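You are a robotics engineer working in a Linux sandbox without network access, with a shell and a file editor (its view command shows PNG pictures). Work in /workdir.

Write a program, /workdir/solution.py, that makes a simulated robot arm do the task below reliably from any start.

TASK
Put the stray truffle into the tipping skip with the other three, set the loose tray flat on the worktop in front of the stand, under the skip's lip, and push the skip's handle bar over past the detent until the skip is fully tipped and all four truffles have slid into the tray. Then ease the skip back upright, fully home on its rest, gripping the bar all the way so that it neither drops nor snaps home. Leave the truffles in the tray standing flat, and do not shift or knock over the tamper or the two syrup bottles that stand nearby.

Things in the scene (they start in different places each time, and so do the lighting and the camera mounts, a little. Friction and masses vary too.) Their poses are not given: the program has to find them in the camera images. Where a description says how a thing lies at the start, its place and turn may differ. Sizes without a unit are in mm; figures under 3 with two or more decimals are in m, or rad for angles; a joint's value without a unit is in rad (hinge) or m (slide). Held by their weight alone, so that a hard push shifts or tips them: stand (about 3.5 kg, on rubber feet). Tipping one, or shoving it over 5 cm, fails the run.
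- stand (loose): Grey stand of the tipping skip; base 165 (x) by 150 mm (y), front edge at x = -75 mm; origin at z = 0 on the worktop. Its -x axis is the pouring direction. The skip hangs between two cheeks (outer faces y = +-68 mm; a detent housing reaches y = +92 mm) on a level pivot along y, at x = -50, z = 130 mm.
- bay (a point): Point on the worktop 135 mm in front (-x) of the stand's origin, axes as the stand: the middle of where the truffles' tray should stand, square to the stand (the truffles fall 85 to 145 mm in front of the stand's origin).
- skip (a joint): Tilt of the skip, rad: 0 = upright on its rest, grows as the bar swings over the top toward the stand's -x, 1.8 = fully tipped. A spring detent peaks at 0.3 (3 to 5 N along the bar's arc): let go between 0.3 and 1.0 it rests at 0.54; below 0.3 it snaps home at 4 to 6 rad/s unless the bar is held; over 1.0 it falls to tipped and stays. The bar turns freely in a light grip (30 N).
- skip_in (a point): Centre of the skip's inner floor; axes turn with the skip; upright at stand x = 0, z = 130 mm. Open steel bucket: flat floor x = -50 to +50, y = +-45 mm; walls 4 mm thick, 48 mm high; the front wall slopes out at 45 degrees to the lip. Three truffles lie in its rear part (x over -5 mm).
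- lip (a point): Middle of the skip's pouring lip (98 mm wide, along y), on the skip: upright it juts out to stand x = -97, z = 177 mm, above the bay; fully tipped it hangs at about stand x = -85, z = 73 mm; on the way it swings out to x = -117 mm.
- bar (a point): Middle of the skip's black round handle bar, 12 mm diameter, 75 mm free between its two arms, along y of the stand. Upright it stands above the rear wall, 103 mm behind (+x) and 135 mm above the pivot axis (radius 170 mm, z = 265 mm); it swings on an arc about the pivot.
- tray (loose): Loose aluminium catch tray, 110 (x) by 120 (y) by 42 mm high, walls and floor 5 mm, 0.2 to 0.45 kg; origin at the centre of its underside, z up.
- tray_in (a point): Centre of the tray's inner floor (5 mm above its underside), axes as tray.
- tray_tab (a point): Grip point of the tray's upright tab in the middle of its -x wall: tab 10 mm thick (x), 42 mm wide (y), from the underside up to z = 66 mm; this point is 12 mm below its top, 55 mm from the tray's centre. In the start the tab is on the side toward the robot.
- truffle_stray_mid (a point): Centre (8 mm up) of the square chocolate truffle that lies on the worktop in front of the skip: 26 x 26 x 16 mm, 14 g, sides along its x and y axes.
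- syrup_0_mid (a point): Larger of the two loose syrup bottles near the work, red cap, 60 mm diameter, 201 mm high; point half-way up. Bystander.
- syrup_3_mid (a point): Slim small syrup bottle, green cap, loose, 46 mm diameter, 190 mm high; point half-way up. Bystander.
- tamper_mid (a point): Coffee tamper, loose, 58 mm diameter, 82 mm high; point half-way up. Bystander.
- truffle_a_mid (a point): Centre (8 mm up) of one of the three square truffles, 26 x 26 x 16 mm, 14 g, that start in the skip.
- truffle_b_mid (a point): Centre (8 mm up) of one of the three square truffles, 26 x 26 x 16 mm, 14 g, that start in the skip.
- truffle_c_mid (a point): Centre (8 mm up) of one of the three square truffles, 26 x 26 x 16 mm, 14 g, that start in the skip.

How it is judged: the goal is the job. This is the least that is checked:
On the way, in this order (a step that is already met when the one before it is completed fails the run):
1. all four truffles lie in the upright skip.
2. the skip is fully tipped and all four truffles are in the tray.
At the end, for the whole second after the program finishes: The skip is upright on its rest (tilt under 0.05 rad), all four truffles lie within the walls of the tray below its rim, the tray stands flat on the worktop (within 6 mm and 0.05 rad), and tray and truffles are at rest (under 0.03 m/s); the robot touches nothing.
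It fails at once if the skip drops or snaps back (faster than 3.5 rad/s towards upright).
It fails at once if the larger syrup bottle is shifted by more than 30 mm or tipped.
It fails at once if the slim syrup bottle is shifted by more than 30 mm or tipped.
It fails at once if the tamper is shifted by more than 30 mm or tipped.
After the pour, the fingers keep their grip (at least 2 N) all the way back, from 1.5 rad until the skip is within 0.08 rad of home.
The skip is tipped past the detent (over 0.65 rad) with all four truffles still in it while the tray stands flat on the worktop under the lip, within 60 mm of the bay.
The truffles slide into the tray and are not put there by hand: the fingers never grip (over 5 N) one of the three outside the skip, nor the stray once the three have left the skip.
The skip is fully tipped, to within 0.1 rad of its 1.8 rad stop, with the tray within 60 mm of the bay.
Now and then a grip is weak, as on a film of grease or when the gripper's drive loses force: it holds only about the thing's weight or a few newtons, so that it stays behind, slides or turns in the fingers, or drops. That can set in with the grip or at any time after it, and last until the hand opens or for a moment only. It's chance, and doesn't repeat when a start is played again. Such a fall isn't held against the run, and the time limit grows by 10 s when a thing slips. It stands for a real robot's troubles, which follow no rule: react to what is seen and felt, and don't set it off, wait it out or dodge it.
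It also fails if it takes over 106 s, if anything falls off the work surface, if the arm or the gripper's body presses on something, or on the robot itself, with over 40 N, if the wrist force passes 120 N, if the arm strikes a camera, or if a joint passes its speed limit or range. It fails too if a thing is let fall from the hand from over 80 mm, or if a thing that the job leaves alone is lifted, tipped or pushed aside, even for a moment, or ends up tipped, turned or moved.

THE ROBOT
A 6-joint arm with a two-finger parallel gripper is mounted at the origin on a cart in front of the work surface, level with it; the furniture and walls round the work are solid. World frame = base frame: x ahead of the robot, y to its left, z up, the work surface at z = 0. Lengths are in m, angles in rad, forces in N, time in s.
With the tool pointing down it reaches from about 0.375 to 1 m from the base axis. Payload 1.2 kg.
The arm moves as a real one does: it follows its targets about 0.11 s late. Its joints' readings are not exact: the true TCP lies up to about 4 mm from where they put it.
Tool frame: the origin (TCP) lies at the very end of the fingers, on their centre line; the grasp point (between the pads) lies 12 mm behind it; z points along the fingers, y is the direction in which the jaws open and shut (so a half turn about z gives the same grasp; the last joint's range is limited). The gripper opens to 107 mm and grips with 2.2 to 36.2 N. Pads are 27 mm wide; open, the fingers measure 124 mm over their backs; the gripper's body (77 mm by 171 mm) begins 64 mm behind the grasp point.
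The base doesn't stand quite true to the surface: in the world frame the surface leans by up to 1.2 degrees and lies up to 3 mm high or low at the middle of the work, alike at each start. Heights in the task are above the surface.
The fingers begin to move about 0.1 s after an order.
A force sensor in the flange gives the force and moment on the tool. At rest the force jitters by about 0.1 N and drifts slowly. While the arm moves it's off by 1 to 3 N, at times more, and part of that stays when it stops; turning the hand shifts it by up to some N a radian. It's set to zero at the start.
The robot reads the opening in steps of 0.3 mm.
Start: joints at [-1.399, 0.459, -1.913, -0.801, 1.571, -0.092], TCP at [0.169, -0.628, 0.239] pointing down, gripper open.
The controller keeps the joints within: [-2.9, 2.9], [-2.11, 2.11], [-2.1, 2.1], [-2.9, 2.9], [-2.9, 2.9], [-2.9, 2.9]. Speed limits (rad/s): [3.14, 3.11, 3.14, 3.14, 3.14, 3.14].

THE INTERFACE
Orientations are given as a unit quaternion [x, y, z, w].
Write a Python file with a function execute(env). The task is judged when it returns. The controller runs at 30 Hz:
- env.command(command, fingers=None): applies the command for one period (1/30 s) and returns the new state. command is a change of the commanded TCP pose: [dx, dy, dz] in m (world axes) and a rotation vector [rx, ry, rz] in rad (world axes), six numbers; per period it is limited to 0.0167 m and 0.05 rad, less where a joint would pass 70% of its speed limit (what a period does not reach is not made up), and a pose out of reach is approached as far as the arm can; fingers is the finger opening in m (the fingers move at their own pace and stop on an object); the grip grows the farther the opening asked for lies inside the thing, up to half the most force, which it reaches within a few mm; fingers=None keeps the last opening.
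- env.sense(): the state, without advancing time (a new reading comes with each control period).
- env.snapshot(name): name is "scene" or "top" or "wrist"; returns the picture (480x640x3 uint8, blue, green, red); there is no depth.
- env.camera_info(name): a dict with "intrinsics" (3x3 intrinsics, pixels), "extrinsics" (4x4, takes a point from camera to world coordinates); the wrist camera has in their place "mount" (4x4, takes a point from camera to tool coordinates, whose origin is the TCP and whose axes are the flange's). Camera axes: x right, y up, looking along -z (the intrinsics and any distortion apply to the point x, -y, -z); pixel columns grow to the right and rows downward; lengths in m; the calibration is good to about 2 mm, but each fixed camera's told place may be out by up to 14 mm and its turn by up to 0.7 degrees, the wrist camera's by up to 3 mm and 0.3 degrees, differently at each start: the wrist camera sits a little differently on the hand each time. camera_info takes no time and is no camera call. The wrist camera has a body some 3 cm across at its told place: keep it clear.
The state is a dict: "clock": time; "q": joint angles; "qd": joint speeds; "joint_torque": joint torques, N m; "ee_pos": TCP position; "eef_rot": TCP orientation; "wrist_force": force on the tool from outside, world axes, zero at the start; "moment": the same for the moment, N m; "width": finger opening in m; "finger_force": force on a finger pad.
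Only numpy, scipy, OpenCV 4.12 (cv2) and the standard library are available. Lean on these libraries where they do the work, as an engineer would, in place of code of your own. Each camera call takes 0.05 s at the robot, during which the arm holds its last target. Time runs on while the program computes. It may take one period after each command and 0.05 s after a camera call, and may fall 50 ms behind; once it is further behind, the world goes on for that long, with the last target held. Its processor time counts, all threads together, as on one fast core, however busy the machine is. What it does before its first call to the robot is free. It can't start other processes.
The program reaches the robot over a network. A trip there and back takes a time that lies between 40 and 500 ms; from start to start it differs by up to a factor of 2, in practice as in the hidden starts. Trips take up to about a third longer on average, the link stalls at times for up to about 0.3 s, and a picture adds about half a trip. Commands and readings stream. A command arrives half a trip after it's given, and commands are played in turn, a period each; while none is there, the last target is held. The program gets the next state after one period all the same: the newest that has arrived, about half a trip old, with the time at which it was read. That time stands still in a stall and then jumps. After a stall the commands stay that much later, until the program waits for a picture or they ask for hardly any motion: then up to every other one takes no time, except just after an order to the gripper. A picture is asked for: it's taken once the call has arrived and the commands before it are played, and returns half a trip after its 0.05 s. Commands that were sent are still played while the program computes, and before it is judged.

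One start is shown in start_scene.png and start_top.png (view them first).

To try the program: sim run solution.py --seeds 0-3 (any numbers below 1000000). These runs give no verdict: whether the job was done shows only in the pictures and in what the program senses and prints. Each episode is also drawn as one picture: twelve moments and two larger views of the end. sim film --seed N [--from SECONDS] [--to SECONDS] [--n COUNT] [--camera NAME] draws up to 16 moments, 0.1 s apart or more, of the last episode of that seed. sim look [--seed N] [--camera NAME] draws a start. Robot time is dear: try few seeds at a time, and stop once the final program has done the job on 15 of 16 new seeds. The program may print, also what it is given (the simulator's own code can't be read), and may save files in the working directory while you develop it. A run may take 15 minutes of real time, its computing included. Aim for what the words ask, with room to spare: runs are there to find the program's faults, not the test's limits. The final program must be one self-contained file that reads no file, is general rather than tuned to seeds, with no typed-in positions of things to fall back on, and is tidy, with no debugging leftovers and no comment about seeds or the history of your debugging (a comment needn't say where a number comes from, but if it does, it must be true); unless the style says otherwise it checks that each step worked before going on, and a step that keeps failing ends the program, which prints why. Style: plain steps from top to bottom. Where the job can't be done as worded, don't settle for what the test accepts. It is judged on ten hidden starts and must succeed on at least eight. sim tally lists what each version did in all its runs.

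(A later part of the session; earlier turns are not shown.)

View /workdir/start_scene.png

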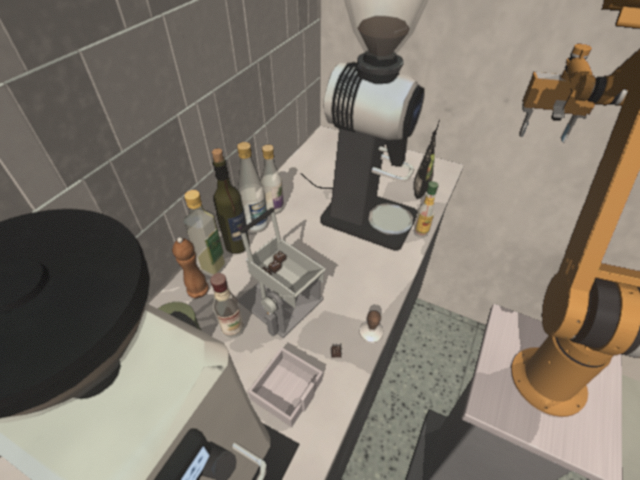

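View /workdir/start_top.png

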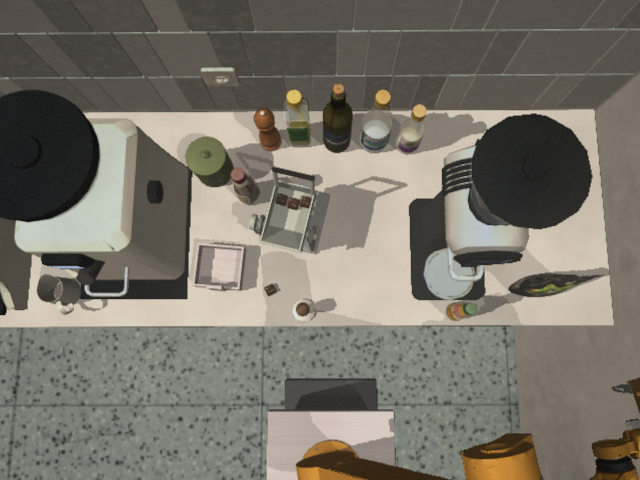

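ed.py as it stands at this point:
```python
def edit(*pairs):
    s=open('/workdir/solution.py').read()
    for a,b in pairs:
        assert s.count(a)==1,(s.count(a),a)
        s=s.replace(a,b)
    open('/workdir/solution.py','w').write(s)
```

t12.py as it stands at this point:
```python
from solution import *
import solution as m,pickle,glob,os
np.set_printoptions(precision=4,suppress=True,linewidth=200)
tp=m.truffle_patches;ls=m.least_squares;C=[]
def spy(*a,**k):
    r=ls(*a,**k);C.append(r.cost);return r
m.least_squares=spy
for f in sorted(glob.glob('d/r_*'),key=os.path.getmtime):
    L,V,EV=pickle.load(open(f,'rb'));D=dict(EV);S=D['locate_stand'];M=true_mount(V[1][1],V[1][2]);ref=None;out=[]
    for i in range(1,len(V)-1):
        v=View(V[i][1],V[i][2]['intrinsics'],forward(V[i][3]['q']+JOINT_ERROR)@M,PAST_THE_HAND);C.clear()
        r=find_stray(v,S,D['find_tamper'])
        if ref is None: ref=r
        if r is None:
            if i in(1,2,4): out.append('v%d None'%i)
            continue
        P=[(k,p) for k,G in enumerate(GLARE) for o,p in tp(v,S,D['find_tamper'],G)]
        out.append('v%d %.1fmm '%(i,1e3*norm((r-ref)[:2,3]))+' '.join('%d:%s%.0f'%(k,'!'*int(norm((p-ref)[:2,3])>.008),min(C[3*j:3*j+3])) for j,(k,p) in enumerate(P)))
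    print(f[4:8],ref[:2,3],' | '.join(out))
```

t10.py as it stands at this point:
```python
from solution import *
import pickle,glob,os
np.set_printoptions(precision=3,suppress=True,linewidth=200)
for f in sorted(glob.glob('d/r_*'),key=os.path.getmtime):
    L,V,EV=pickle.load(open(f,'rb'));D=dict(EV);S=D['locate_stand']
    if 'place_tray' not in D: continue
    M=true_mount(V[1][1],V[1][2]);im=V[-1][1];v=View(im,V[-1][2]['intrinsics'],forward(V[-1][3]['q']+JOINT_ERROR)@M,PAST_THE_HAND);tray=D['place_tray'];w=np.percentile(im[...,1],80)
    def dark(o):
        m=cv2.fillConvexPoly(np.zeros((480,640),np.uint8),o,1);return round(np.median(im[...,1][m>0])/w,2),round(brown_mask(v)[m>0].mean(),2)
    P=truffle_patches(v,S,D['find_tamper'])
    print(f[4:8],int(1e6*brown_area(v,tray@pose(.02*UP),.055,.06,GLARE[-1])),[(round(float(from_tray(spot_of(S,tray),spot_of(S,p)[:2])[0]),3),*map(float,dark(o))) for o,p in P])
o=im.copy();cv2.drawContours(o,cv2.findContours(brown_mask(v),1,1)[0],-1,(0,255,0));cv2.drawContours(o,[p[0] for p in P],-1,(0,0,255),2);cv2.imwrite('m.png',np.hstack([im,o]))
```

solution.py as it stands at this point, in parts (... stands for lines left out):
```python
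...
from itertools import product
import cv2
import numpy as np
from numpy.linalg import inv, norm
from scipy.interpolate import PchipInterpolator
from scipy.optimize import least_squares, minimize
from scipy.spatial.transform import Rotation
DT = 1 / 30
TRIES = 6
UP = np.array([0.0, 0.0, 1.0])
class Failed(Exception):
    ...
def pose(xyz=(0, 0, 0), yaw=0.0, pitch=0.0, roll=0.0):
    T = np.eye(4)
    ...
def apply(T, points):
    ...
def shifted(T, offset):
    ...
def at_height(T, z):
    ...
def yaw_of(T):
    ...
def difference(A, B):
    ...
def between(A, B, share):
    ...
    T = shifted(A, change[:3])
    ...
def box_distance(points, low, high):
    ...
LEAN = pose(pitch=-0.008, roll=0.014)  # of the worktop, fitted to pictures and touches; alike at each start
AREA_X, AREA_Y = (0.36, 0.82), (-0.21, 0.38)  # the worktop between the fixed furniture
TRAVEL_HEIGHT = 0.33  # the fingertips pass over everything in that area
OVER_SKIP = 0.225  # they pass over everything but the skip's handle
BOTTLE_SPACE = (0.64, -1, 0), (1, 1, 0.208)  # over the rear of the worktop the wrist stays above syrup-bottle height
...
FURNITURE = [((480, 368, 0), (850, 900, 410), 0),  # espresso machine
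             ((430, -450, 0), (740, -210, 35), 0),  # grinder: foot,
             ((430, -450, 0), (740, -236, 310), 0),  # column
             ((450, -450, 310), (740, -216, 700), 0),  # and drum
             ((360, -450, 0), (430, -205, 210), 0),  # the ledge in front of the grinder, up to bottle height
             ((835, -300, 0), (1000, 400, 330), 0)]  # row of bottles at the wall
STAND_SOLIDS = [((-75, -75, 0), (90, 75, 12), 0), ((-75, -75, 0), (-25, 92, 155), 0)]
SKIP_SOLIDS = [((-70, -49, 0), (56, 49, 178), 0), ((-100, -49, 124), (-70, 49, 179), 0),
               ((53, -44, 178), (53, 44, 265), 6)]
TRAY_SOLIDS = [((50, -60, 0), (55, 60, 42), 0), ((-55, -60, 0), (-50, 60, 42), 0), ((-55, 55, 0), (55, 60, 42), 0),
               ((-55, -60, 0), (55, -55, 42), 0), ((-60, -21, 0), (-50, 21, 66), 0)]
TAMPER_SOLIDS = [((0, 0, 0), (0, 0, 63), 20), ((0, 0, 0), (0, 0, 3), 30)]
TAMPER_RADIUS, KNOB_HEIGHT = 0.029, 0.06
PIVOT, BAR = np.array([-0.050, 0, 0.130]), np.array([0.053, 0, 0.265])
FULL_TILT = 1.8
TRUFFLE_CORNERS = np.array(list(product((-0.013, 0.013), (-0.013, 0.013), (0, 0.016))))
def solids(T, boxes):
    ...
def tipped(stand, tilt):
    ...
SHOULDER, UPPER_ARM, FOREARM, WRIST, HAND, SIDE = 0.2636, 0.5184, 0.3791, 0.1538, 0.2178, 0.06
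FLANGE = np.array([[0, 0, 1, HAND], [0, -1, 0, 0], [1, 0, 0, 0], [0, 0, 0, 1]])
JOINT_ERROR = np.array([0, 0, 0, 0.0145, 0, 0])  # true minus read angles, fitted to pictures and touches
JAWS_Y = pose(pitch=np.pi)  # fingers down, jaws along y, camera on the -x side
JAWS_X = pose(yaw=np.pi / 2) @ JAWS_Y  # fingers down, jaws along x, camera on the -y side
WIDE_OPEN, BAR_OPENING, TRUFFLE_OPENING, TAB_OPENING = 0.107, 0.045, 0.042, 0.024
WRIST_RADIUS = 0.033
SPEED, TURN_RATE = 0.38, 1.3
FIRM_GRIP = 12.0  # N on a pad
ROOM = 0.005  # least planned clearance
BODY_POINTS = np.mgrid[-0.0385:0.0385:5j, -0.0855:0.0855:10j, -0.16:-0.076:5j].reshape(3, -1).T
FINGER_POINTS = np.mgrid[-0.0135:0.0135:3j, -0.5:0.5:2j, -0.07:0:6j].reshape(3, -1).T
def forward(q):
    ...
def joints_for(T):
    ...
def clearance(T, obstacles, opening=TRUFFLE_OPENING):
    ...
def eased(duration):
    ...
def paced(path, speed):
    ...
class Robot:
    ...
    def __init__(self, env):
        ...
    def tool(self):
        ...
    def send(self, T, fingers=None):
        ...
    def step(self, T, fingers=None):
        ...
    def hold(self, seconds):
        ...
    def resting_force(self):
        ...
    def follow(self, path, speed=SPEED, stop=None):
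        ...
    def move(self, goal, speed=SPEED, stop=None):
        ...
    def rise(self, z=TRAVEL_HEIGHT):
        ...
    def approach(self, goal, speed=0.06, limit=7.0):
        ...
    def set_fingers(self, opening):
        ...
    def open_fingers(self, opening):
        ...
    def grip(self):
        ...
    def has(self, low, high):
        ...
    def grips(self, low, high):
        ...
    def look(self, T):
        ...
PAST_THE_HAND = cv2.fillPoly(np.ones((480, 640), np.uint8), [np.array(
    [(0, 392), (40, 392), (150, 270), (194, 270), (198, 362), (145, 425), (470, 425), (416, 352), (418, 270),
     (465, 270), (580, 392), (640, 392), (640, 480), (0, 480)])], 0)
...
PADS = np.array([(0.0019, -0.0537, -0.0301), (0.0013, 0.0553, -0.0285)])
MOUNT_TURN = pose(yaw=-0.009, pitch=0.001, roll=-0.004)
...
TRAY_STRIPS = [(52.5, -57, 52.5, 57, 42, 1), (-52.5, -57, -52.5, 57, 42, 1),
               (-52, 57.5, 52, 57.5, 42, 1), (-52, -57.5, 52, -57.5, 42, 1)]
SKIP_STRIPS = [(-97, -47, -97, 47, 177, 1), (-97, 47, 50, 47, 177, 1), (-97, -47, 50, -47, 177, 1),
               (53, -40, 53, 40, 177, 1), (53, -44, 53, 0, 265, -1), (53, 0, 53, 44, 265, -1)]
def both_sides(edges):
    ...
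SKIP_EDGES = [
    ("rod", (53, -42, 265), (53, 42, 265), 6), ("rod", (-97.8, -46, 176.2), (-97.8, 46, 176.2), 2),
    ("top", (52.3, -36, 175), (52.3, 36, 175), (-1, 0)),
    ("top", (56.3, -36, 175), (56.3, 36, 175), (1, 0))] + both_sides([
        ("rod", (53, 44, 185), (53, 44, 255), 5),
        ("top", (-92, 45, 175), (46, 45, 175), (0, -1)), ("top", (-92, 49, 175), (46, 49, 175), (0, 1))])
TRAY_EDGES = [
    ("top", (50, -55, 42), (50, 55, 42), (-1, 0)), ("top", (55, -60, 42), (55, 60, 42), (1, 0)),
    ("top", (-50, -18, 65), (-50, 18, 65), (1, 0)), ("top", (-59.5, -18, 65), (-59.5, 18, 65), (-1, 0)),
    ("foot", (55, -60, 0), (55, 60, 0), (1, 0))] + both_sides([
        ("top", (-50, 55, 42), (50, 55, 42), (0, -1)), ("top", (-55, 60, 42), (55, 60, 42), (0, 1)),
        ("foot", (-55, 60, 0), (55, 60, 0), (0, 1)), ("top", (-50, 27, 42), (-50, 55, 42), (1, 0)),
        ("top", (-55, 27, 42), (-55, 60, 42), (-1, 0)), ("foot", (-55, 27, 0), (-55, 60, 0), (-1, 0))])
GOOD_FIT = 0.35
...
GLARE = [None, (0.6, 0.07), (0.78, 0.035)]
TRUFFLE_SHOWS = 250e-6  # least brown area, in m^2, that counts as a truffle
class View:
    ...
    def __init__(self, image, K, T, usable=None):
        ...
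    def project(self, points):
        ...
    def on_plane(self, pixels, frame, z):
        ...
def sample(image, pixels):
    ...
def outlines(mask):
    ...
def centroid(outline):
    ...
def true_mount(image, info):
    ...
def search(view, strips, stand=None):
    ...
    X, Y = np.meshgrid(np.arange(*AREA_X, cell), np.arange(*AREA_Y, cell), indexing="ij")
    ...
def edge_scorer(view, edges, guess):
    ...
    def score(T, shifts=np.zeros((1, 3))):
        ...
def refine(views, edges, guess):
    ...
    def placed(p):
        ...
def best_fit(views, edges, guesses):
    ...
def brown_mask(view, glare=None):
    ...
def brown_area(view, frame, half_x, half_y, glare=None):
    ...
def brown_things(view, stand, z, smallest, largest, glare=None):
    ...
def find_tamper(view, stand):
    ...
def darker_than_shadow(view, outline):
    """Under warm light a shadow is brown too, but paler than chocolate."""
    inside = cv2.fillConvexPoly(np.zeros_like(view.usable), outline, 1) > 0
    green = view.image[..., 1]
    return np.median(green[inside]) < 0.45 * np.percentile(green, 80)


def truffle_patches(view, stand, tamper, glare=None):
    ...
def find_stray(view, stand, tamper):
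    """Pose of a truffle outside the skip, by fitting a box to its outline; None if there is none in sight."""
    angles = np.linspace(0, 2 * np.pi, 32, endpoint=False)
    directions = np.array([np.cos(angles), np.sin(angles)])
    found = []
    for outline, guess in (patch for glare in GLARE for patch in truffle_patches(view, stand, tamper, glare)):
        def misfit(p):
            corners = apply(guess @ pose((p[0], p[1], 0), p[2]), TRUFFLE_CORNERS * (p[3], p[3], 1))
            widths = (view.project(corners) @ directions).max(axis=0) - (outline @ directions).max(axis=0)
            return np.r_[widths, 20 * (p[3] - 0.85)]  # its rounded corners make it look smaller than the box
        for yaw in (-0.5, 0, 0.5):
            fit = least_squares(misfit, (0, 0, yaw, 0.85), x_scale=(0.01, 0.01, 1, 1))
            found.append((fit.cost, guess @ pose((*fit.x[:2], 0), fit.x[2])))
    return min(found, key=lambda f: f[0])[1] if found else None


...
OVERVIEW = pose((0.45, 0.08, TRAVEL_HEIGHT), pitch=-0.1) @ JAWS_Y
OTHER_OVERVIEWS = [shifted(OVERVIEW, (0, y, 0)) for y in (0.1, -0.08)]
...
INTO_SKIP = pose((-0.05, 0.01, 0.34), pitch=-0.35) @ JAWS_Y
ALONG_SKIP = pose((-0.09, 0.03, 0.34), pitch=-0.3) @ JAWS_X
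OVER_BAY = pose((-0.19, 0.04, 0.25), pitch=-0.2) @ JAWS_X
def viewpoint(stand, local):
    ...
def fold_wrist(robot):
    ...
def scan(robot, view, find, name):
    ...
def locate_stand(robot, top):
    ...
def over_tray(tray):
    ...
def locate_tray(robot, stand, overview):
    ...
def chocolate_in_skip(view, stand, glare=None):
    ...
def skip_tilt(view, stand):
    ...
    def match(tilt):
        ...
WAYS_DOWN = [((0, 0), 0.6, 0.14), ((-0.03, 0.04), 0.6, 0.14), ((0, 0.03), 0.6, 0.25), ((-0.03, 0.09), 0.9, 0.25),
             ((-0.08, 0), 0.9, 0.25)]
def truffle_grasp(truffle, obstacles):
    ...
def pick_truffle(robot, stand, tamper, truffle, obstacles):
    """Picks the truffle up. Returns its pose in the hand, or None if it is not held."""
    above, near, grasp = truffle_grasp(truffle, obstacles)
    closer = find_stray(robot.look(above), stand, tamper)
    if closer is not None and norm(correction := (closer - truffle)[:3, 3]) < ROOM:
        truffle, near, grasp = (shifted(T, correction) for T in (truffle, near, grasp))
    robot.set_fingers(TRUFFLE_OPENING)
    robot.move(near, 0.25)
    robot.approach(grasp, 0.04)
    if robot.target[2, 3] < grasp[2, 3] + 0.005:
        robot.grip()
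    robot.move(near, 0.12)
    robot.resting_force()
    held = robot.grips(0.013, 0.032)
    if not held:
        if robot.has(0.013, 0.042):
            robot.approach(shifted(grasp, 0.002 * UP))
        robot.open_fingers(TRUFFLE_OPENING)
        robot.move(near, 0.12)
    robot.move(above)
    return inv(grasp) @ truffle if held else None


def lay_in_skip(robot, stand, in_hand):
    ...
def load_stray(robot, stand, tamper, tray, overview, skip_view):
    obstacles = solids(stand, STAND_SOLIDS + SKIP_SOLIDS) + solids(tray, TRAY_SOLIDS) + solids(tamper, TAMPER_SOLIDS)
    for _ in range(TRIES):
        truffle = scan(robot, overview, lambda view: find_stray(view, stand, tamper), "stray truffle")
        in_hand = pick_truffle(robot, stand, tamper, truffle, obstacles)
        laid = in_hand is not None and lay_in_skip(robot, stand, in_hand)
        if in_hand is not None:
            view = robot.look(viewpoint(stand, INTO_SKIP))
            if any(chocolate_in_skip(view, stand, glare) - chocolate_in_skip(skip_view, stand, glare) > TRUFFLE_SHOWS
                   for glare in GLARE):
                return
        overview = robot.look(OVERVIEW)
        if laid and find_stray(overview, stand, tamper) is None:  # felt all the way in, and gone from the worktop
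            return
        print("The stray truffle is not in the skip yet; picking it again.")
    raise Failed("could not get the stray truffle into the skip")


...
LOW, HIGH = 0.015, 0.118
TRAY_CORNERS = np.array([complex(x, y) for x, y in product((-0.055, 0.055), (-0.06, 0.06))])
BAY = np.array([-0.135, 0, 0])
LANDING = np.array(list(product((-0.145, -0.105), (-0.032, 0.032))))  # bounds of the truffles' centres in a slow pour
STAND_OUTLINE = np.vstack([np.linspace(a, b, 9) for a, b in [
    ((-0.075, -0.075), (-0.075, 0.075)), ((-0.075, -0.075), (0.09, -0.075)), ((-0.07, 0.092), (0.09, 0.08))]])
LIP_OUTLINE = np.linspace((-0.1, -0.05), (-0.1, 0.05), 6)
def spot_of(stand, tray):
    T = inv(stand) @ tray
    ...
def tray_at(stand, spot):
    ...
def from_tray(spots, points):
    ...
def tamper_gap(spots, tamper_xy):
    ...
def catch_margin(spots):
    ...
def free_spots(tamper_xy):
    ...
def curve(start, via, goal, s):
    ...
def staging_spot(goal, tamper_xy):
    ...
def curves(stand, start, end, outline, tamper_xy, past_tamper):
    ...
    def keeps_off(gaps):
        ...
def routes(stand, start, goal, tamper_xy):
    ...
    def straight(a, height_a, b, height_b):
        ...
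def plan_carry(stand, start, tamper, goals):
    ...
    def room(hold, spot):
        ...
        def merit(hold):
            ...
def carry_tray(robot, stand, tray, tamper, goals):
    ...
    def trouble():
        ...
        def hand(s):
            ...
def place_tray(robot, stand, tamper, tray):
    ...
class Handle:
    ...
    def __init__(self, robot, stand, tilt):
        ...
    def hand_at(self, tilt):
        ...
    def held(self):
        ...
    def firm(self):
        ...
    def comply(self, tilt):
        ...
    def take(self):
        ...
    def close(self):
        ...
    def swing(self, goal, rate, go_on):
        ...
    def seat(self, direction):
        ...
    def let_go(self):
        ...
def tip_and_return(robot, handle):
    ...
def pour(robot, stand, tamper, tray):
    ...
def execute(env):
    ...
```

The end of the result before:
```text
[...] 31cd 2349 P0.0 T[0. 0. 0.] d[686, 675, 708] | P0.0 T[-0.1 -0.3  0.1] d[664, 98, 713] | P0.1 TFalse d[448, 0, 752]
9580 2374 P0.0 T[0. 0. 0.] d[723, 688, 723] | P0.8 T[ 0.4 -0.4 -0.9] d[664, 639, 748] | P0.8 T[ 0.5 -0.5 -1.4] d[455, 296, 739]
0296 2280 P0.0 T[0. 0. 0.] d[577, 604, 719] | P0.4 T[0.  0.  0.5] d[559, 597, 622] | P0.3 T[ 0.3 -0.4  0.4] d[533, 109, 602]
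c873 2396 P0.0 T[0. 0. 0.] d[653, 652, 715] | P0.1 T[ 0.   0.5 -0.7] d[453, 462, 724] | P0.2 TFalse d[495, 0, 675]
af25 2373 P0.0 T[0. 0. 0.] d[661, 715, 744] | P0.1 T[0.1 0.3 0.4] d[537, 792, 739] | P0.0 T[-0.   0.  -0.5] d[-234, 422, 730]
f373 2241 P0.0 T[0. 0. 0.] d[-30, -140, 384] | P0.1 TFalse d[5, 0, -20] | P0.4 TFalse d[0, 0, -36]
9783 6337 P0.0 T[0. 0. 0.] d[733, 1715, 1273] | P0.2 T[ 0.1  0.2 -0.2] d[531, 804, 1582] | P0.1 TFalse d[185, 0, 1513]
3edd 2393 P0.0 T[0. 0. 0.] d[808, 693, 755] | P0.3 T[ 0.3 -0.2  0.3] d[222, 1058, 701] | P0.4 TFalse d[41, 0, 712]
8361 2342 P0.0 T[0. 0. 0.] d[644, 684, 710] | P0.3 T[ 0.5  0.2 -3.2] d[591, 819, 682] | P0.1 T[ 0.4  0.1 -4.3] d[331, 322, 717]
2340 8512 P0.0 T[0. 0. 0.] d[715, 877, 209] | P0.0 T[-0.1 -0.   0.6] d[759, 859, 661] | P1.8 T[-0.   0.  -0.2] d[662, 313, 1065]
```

```bash
cd /workdir && python3 - <<'E'
from ed import edit
edit(('< 0.45 * np.percentile(green, 80)','< 0.5 * np.percentile(green, 80)'),
('''    return min(found, key=lambda f: f[0])[1] if found else None
''','''    cost, place = min(found, key=lambda f: f[0], default=(np.inf, None))
    return place if cost < 60 else None
'''),
('''    above, near, grasp = truffle_grasp(truffle, obstacles)
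    closer = find_stray(robot.look(above), stand, tamper)
    if closer is not None and norm(correction := (closer - truffle)[:3, 3]) < ROOM:
        truffle, near, grasp = (shifted(T, correction) for T in (truffle, near, grasp))
''','''    for _ in range(3):
        above, near, grasp = truffle_grasp(truffle, obstacles)
        closer = find_stray(robot.look(above), stand, tamper)
        correction = np.zeros(3) if closer is None else (closer - truffle)[:3, 3]
        if norm(correction) < ROOM:
            break
        truffle = closer
        robot.rise()
    else:
        return None
    truffle, near, grasp = (shifted(T, correction) for T in (truffle, near, grasp))
'''),
('robot.approach(grasp, 0.04)','robot.approach(grasp, 0.025)'),
('''        laid = in_hand is not None and lay_in_skip(robot, stand, in_hand)
        if in_hand is not None:
            view = robot.look(viewpoint(stand, INTO_SKIP))
            if any(chocolate_in_skip(view, stand, glare) - chocolate_in_skip(skip_view, stand, glare) > TRUFFLE_SHOWS
                   for glare in GLARE):
                return
        overview = robot.look(OVERVIEW)
        if laid and find_stray(overview, stand, tamper) is None:  # felt all the way in, and gone from the worktop
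            return
''','''        felt = seen = False
        if in_hand is not None:
            felt = lay_in_skip(robot, stand, in_hand)
            view = robot.look(viewpoint(stand, INTO_SKIP))
            seen = max(chocolate_in_skip(view, stand, glare) - chocolate_in_skip(skip_view, stand, glare)
                       for glare in GLARE) > TRUFFLE_SHOWS
        if felt and seen:
            return
        overview = robot.look(OVERVIEW)
        if (felt or seen) and find_stray(overview, stand, tamper) is None:
            return
'''))
E
awk 'length>120{print FNR}' solution.py; python3 t12.py | cut -c1-150 | tail -6; python3 t10.py | tail -1; python3 off.py > off.txt; grep -c . off.txt; grep FAIL off.txt; md5sum solution.py; sim run solution.py --seeds 414 | grep -v drawn; sim run solution.py --seeds 301 | grep -v drawn
```

```text
af25 [0.474  0.0491] v1 0.0mm 0:3 1:2 2:4 | v2 2.4mm 0:3 1:4 2:3 | v4 1.1mm 0:6 1:6 2:5
f373 [ 0.4293 -0.011 ] v1 0.0mm 2:2 | v2 2.1mm 0:5 1:3 2:4 | v4 0.5mm 0:9 1:5 2:5 | v5 1.4mm 2:7
9783 [0.4248 0.0631] v1 0.0mm 0:14 1:3 | v2 2.4mm 1:2 | v4 1.8mm 0:5 1:5 2:6
3edd [0.4327 0.0509] v1 0.0mm 1:3 2:3 | v2 2.2mm 0:3 1:4 2:2 | v4 1.3mm 1:4 2:3
8361 [0.4519 0.1455] v1 0.0mm 0:2 1:2 2:2 | v2 2.8mm 0:3 1:1 2:3 | v4 3.5mm 0:3 1:3 2:2 | v5 2.4mm 0:5 1:2 2:3 | v6 4.6mm 0:2 1:3 2:2
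2340 [0.443  0.0863] v1 0.0mm 0:5 1:5 | v2 1.6mm 0:2 1:3 | v4 0.3mm 1:!92 1:5
2340 7185 [(-0.014, 0.05, 0.95), (-0.017, 0.13, 0.96)]
96
86 [] margin -0.143 dq 0.042  FAIL the tamper stands where the tray has to go S[0.64  0.088] -0.08 T[0.51  0.275] -0.40 P[0.429 0.097]
49776e2bfc383583a802141b3f22dfb9  solution.py
seed 414: ran (62.38 s, 3.27 s of it while the program computed)
  peaks (forces smoothed over 0.04 s; joint_speed as a share of its limit): {'wrist_N': 36.99, 'joint_speed': 0.47}
  printed:
    The stray truffle is in the skip.
    The tray stands under the lip.
    The truffles are in the tray and the skip is home.
1 run
seed 301: ran (66.12 s, 2.89 s of it while the program computed)
  peaks (forces smoothed over 0.04 s; joint_speed as a share of its limit): {'wrist_N': 11.21, 'joint_speed': 0.47}
  printed:
    The stray truffle is in the skip.
    The tray stands under the lip.
    The truffles are in the tray and the skip is home.
1 run
```

```bash
cd /workdir && sim film --seed 414 --from 14.5 --to 22 --n 16 --camera wrist | tee f1.txt; sim film --seed 414 --from 27 --to 45 --n 16 --camera wrist | tee f2.txt; cp $(grep -o '/workdir/pics/[^ ]*png' f1.txt) a.png; cp $(grep -o '/workdir/pics/[^ ]*png' f2.txt) b.png; cat lg.py
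python3 - <<'E'
from solution import *
import pickle,glob,os
np.set_printoptions(precision=4,suppress=True,linewidth=200)
for f in sorted(glob.glob('d/r_*'),key=os.path.getmtime):
    L,V,EV=pickle.load(open(f,'rb'));D=dict(EV);S=D['locate_stand']
    F=np.array([norm(l[1]['wrist_force']) for l in L]);t=np.array([l[1]['clock'] for l in L])
    print(f[4:8],'stand z in lean frame %.4f'%apply(inv(LEAN),S[:3,3])[2],'tray',round(apply(inv(LEAN),D['locate_tray'][:3,3])[2],4) if 'locate_tray' in D else None,'peak',F.max().round(1),t[F.argmax()].round(1),'pick',F[(t>14)&(t<18)].max().round(1))
E
```

View /workdir/a.png

View /workdir/b.png

```text
picture: /workdir/pics/part_3_414.png
picture: /workdir/pics/part_4_414.png
from solution import *
import pickle,sys
np.set_printoptions(precision=1,suppress=True,linewidth=200)
L,V,EV=pickle.load(open(f'd/r_{sys.argv[1]}.pkl','rb'));S=dict(EV)['locate_stand']
a,b,n=map(float,sys.argv[2:5])
for name,s,h in [l for l in L if a<l[1]['clock']<b][::int(n)]:
    p=apply(inv(S),s['ee_pos'])*1000;f=s['wrist_force']@S[:3,:3];x=s['moment']@S[:3,:3]*100
    if h:
        f=(s['wrist_force']-h[2])@S[:3,:3];an=.919+h[0]
        x='tilt %.2f Frad %.1f Ftan %.1f give %s'%(h[0],f@(np.cos(an),0,np.sin(an)),f@(-np.sin(an),0,np.cos(an)),h[1]@S[:3,:3]*1000)
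    print('%.2f'%s['clock'],name[:5],p,f,'w%.1f g%.1f'%(s['width']*1000,s['finger_force']),x)
I=[v[1] for v in V[1:13]];I+=[0*I[0]]*(-len(I)%3)
cv2.imwrite('m.png',cv2.convertScaleAbs(np.vstack([np.hstack(I[i:i+3]) for i in range(0,len(I),3)]),alpha=1.3))
1825 stand z in lean frame 0.0014 tray -0.0007 peak 29.4 67.9 pick 13.1
9f25 stand z in lean frame -0.0012 tray -0.0074 peak 12.9 53.9 pick 4.3
09a1 stand z in lean frame 0.0000 tray -0.003 peak 20.2 41.3 pick 3.7
9140 stand z in lean frame -0.0023 tray -0.0028 peak 11.9 52.6 pick 4.0
0dfe stand z in lean frame 0.0010 tray 0.0017 peak 18.6 41.3 pick 6.9
9a96 stand z in lean frame -0.0007 tray -0.0056 peak 21.5 39.6 pick 2.8
c590 stand z in lean frame -0.0040 tray -0.0057 peak 14.7 47.3 pick 5.0
d120 stand z in lean frame -0.0014 tray -0.0015 peak 19.9 67.1 pick 8.6
e74c stand z in lean frame -0.0018 tray -0.0005 peak 21.4 40.9 pick 4.5
31cd stand z in lean frame -0.0003 tray -0.0032 peak 11.7 50.1 pick 7.1
9580 stand z in lean frame -0.0013 tray -0.0068 peak 12.4 43.9 pick 7.1
0296 stand z in lean frame -0.0018 tray -0.0039 peak 14.2 73.6 pick 4.8
c873 stand z in lean frame -0.0011 tray -0.0007 peak 14.1 40.2 pick 4.3
af25 stand z in lean frame -0.0018 tray -0.0009 peak 21.9 39.1 pick 3.1
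f373 stand z in lean frame -0.0012 tray None peak 8.1 3.7 pick 4.6
9783 stand z in lean frame -0.0019 tray -0.0061 peak 21.3 42.9 pick 2.5
3edd stand z in lean frame -0.0016 tray -0.0019 peak 22.0 41.7 pick 3.6
8361 stand z in lean frame -0.0030 tray -0.002 peak 15.5 27.4 pick 13.4
2340 stand z in lean frame -0.0017 tray -0.0026 peak 23.7 40.2 pick 5.3
```

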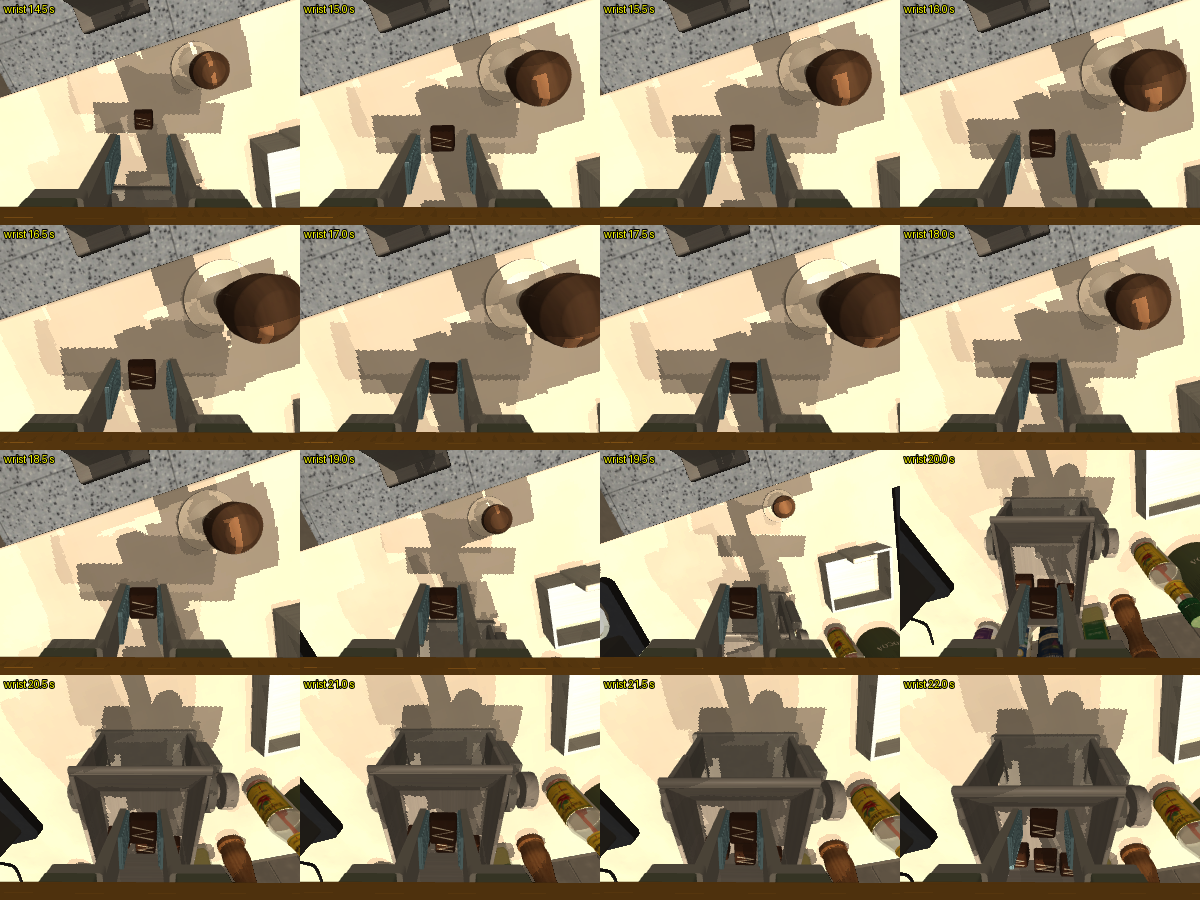

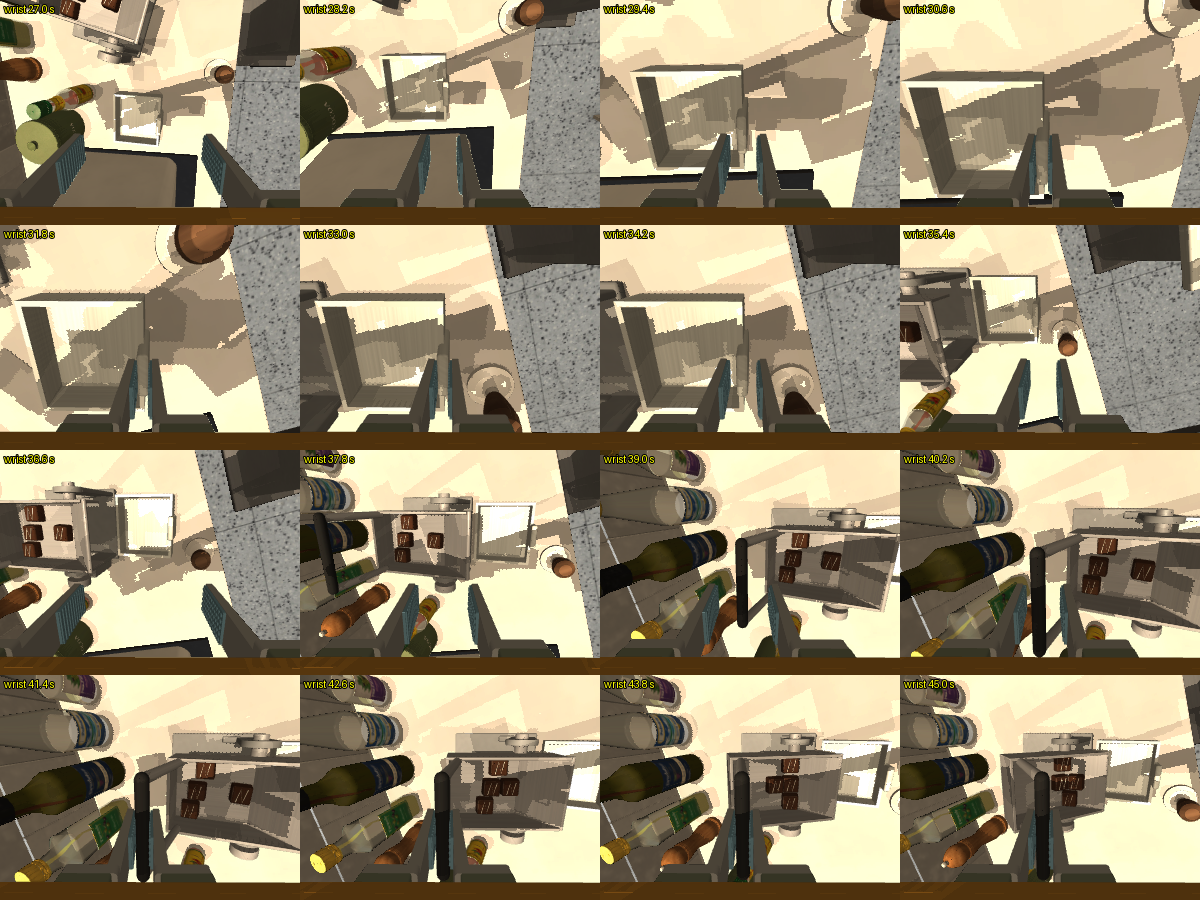

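```bash
cd /workdir && sim film --seed 414 --from 46 --to 62 --n 16 --camera wrist | tee f1.txt; cp $(grep -o '/workdir/pics/[^ ]*png' f1.txt) a.png; sim film --seed 414 --from 20 --to 35 --n 16 --camera top | tee f2.txt;cp $(grep -o '/workdir/pics/[^ ]*png' f2.txt) b.png; cp d/r_2340.pkl d/old_2340.pkl; bash run.sh 414 | grep -v drawn
cat > pk.py <<'E'
from solution import *
import pickle,sys
for h in sys.argv[1:]:
    L,V,EV=pickle.load(open(f'd/r_{h}.pkl','rb'))
    F=np.array([norm(l[1]['wrist_force']) for l in L]);t=np.array([l[1]['clock'] for l in L])
    print(h,' '.join('%d:%.0f'%(s,F[t.astype(int)==s].max()) for s in np.unique(t.astype(int)) if F[t.astype(int)==s].max()>7))
E
python3 pk.py 2340
```

View /workdir/a.png

View /workdir/b.png

```text
picture: /workdir/pics/part_5_414.png
picture: /workdir/pics/part_6_414.png
seed 414: ran (62.8 s, 3.27 s of it while the program computed)
  peaks (forces smoothed over 0.04 s; joint_speed as a share of its limit): {'wrist_N': 11.49, 'joint_speed': 0.47}
  printed:
    11.5 locate_stand [0.6201 0.04   0.0037] y-0.312 z[-0.01 -0.01] | 
    11.5 find_tamper [0.3976 0.1683 0.0037] y-0.312 z[-0.01 -0.01]
    12.0 find_stray [0.4431 0.0863 0.003 ] y-0.301 z[-0.01 -0.01]
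    13.6 find_stray [0.4433 0.0862 0.003 ] y-0.279 z[-0.01 -0.01]
    23.9 chocolate_in_skip 0.00298
    23.9 chocolate_in_skip 0.00229
    23.9 chocolate_in_skip 0.00702
    23.9 chocolate_in_skip 0.00543
    24.0 chocolate_in_skip 0.00869
    24.0 chocolate_in_skip 0.00852
    The stray truffle is in the skip.
    27.0 locate_tray [0.5754 0.2755 0.006 ] y-0.052 z[-0.01 -0.01]
    27.3 plan_carry [-0.055   0.0014  0.0381] y-1.571 z[0.  0.1] | 2 legs to [-0.139  0.     0.     0.015]
    The tray stands under the lip.
    61.3 skip_tilt 0.01000
    61.4 chocolate_in_skip 0.00000
    The truffles are in the tray and the skip is home.
    spot [-0.1414 -0.0007 -0.0109] tamper [-0.2512  0.0538 -0.    ]
    log 2340
1 run
2340 1:7 2:9 3:10 4:9 40:24 41:10 42:16 43:11 44:11 45:7 49:9 50:11 51:7 58:8
```

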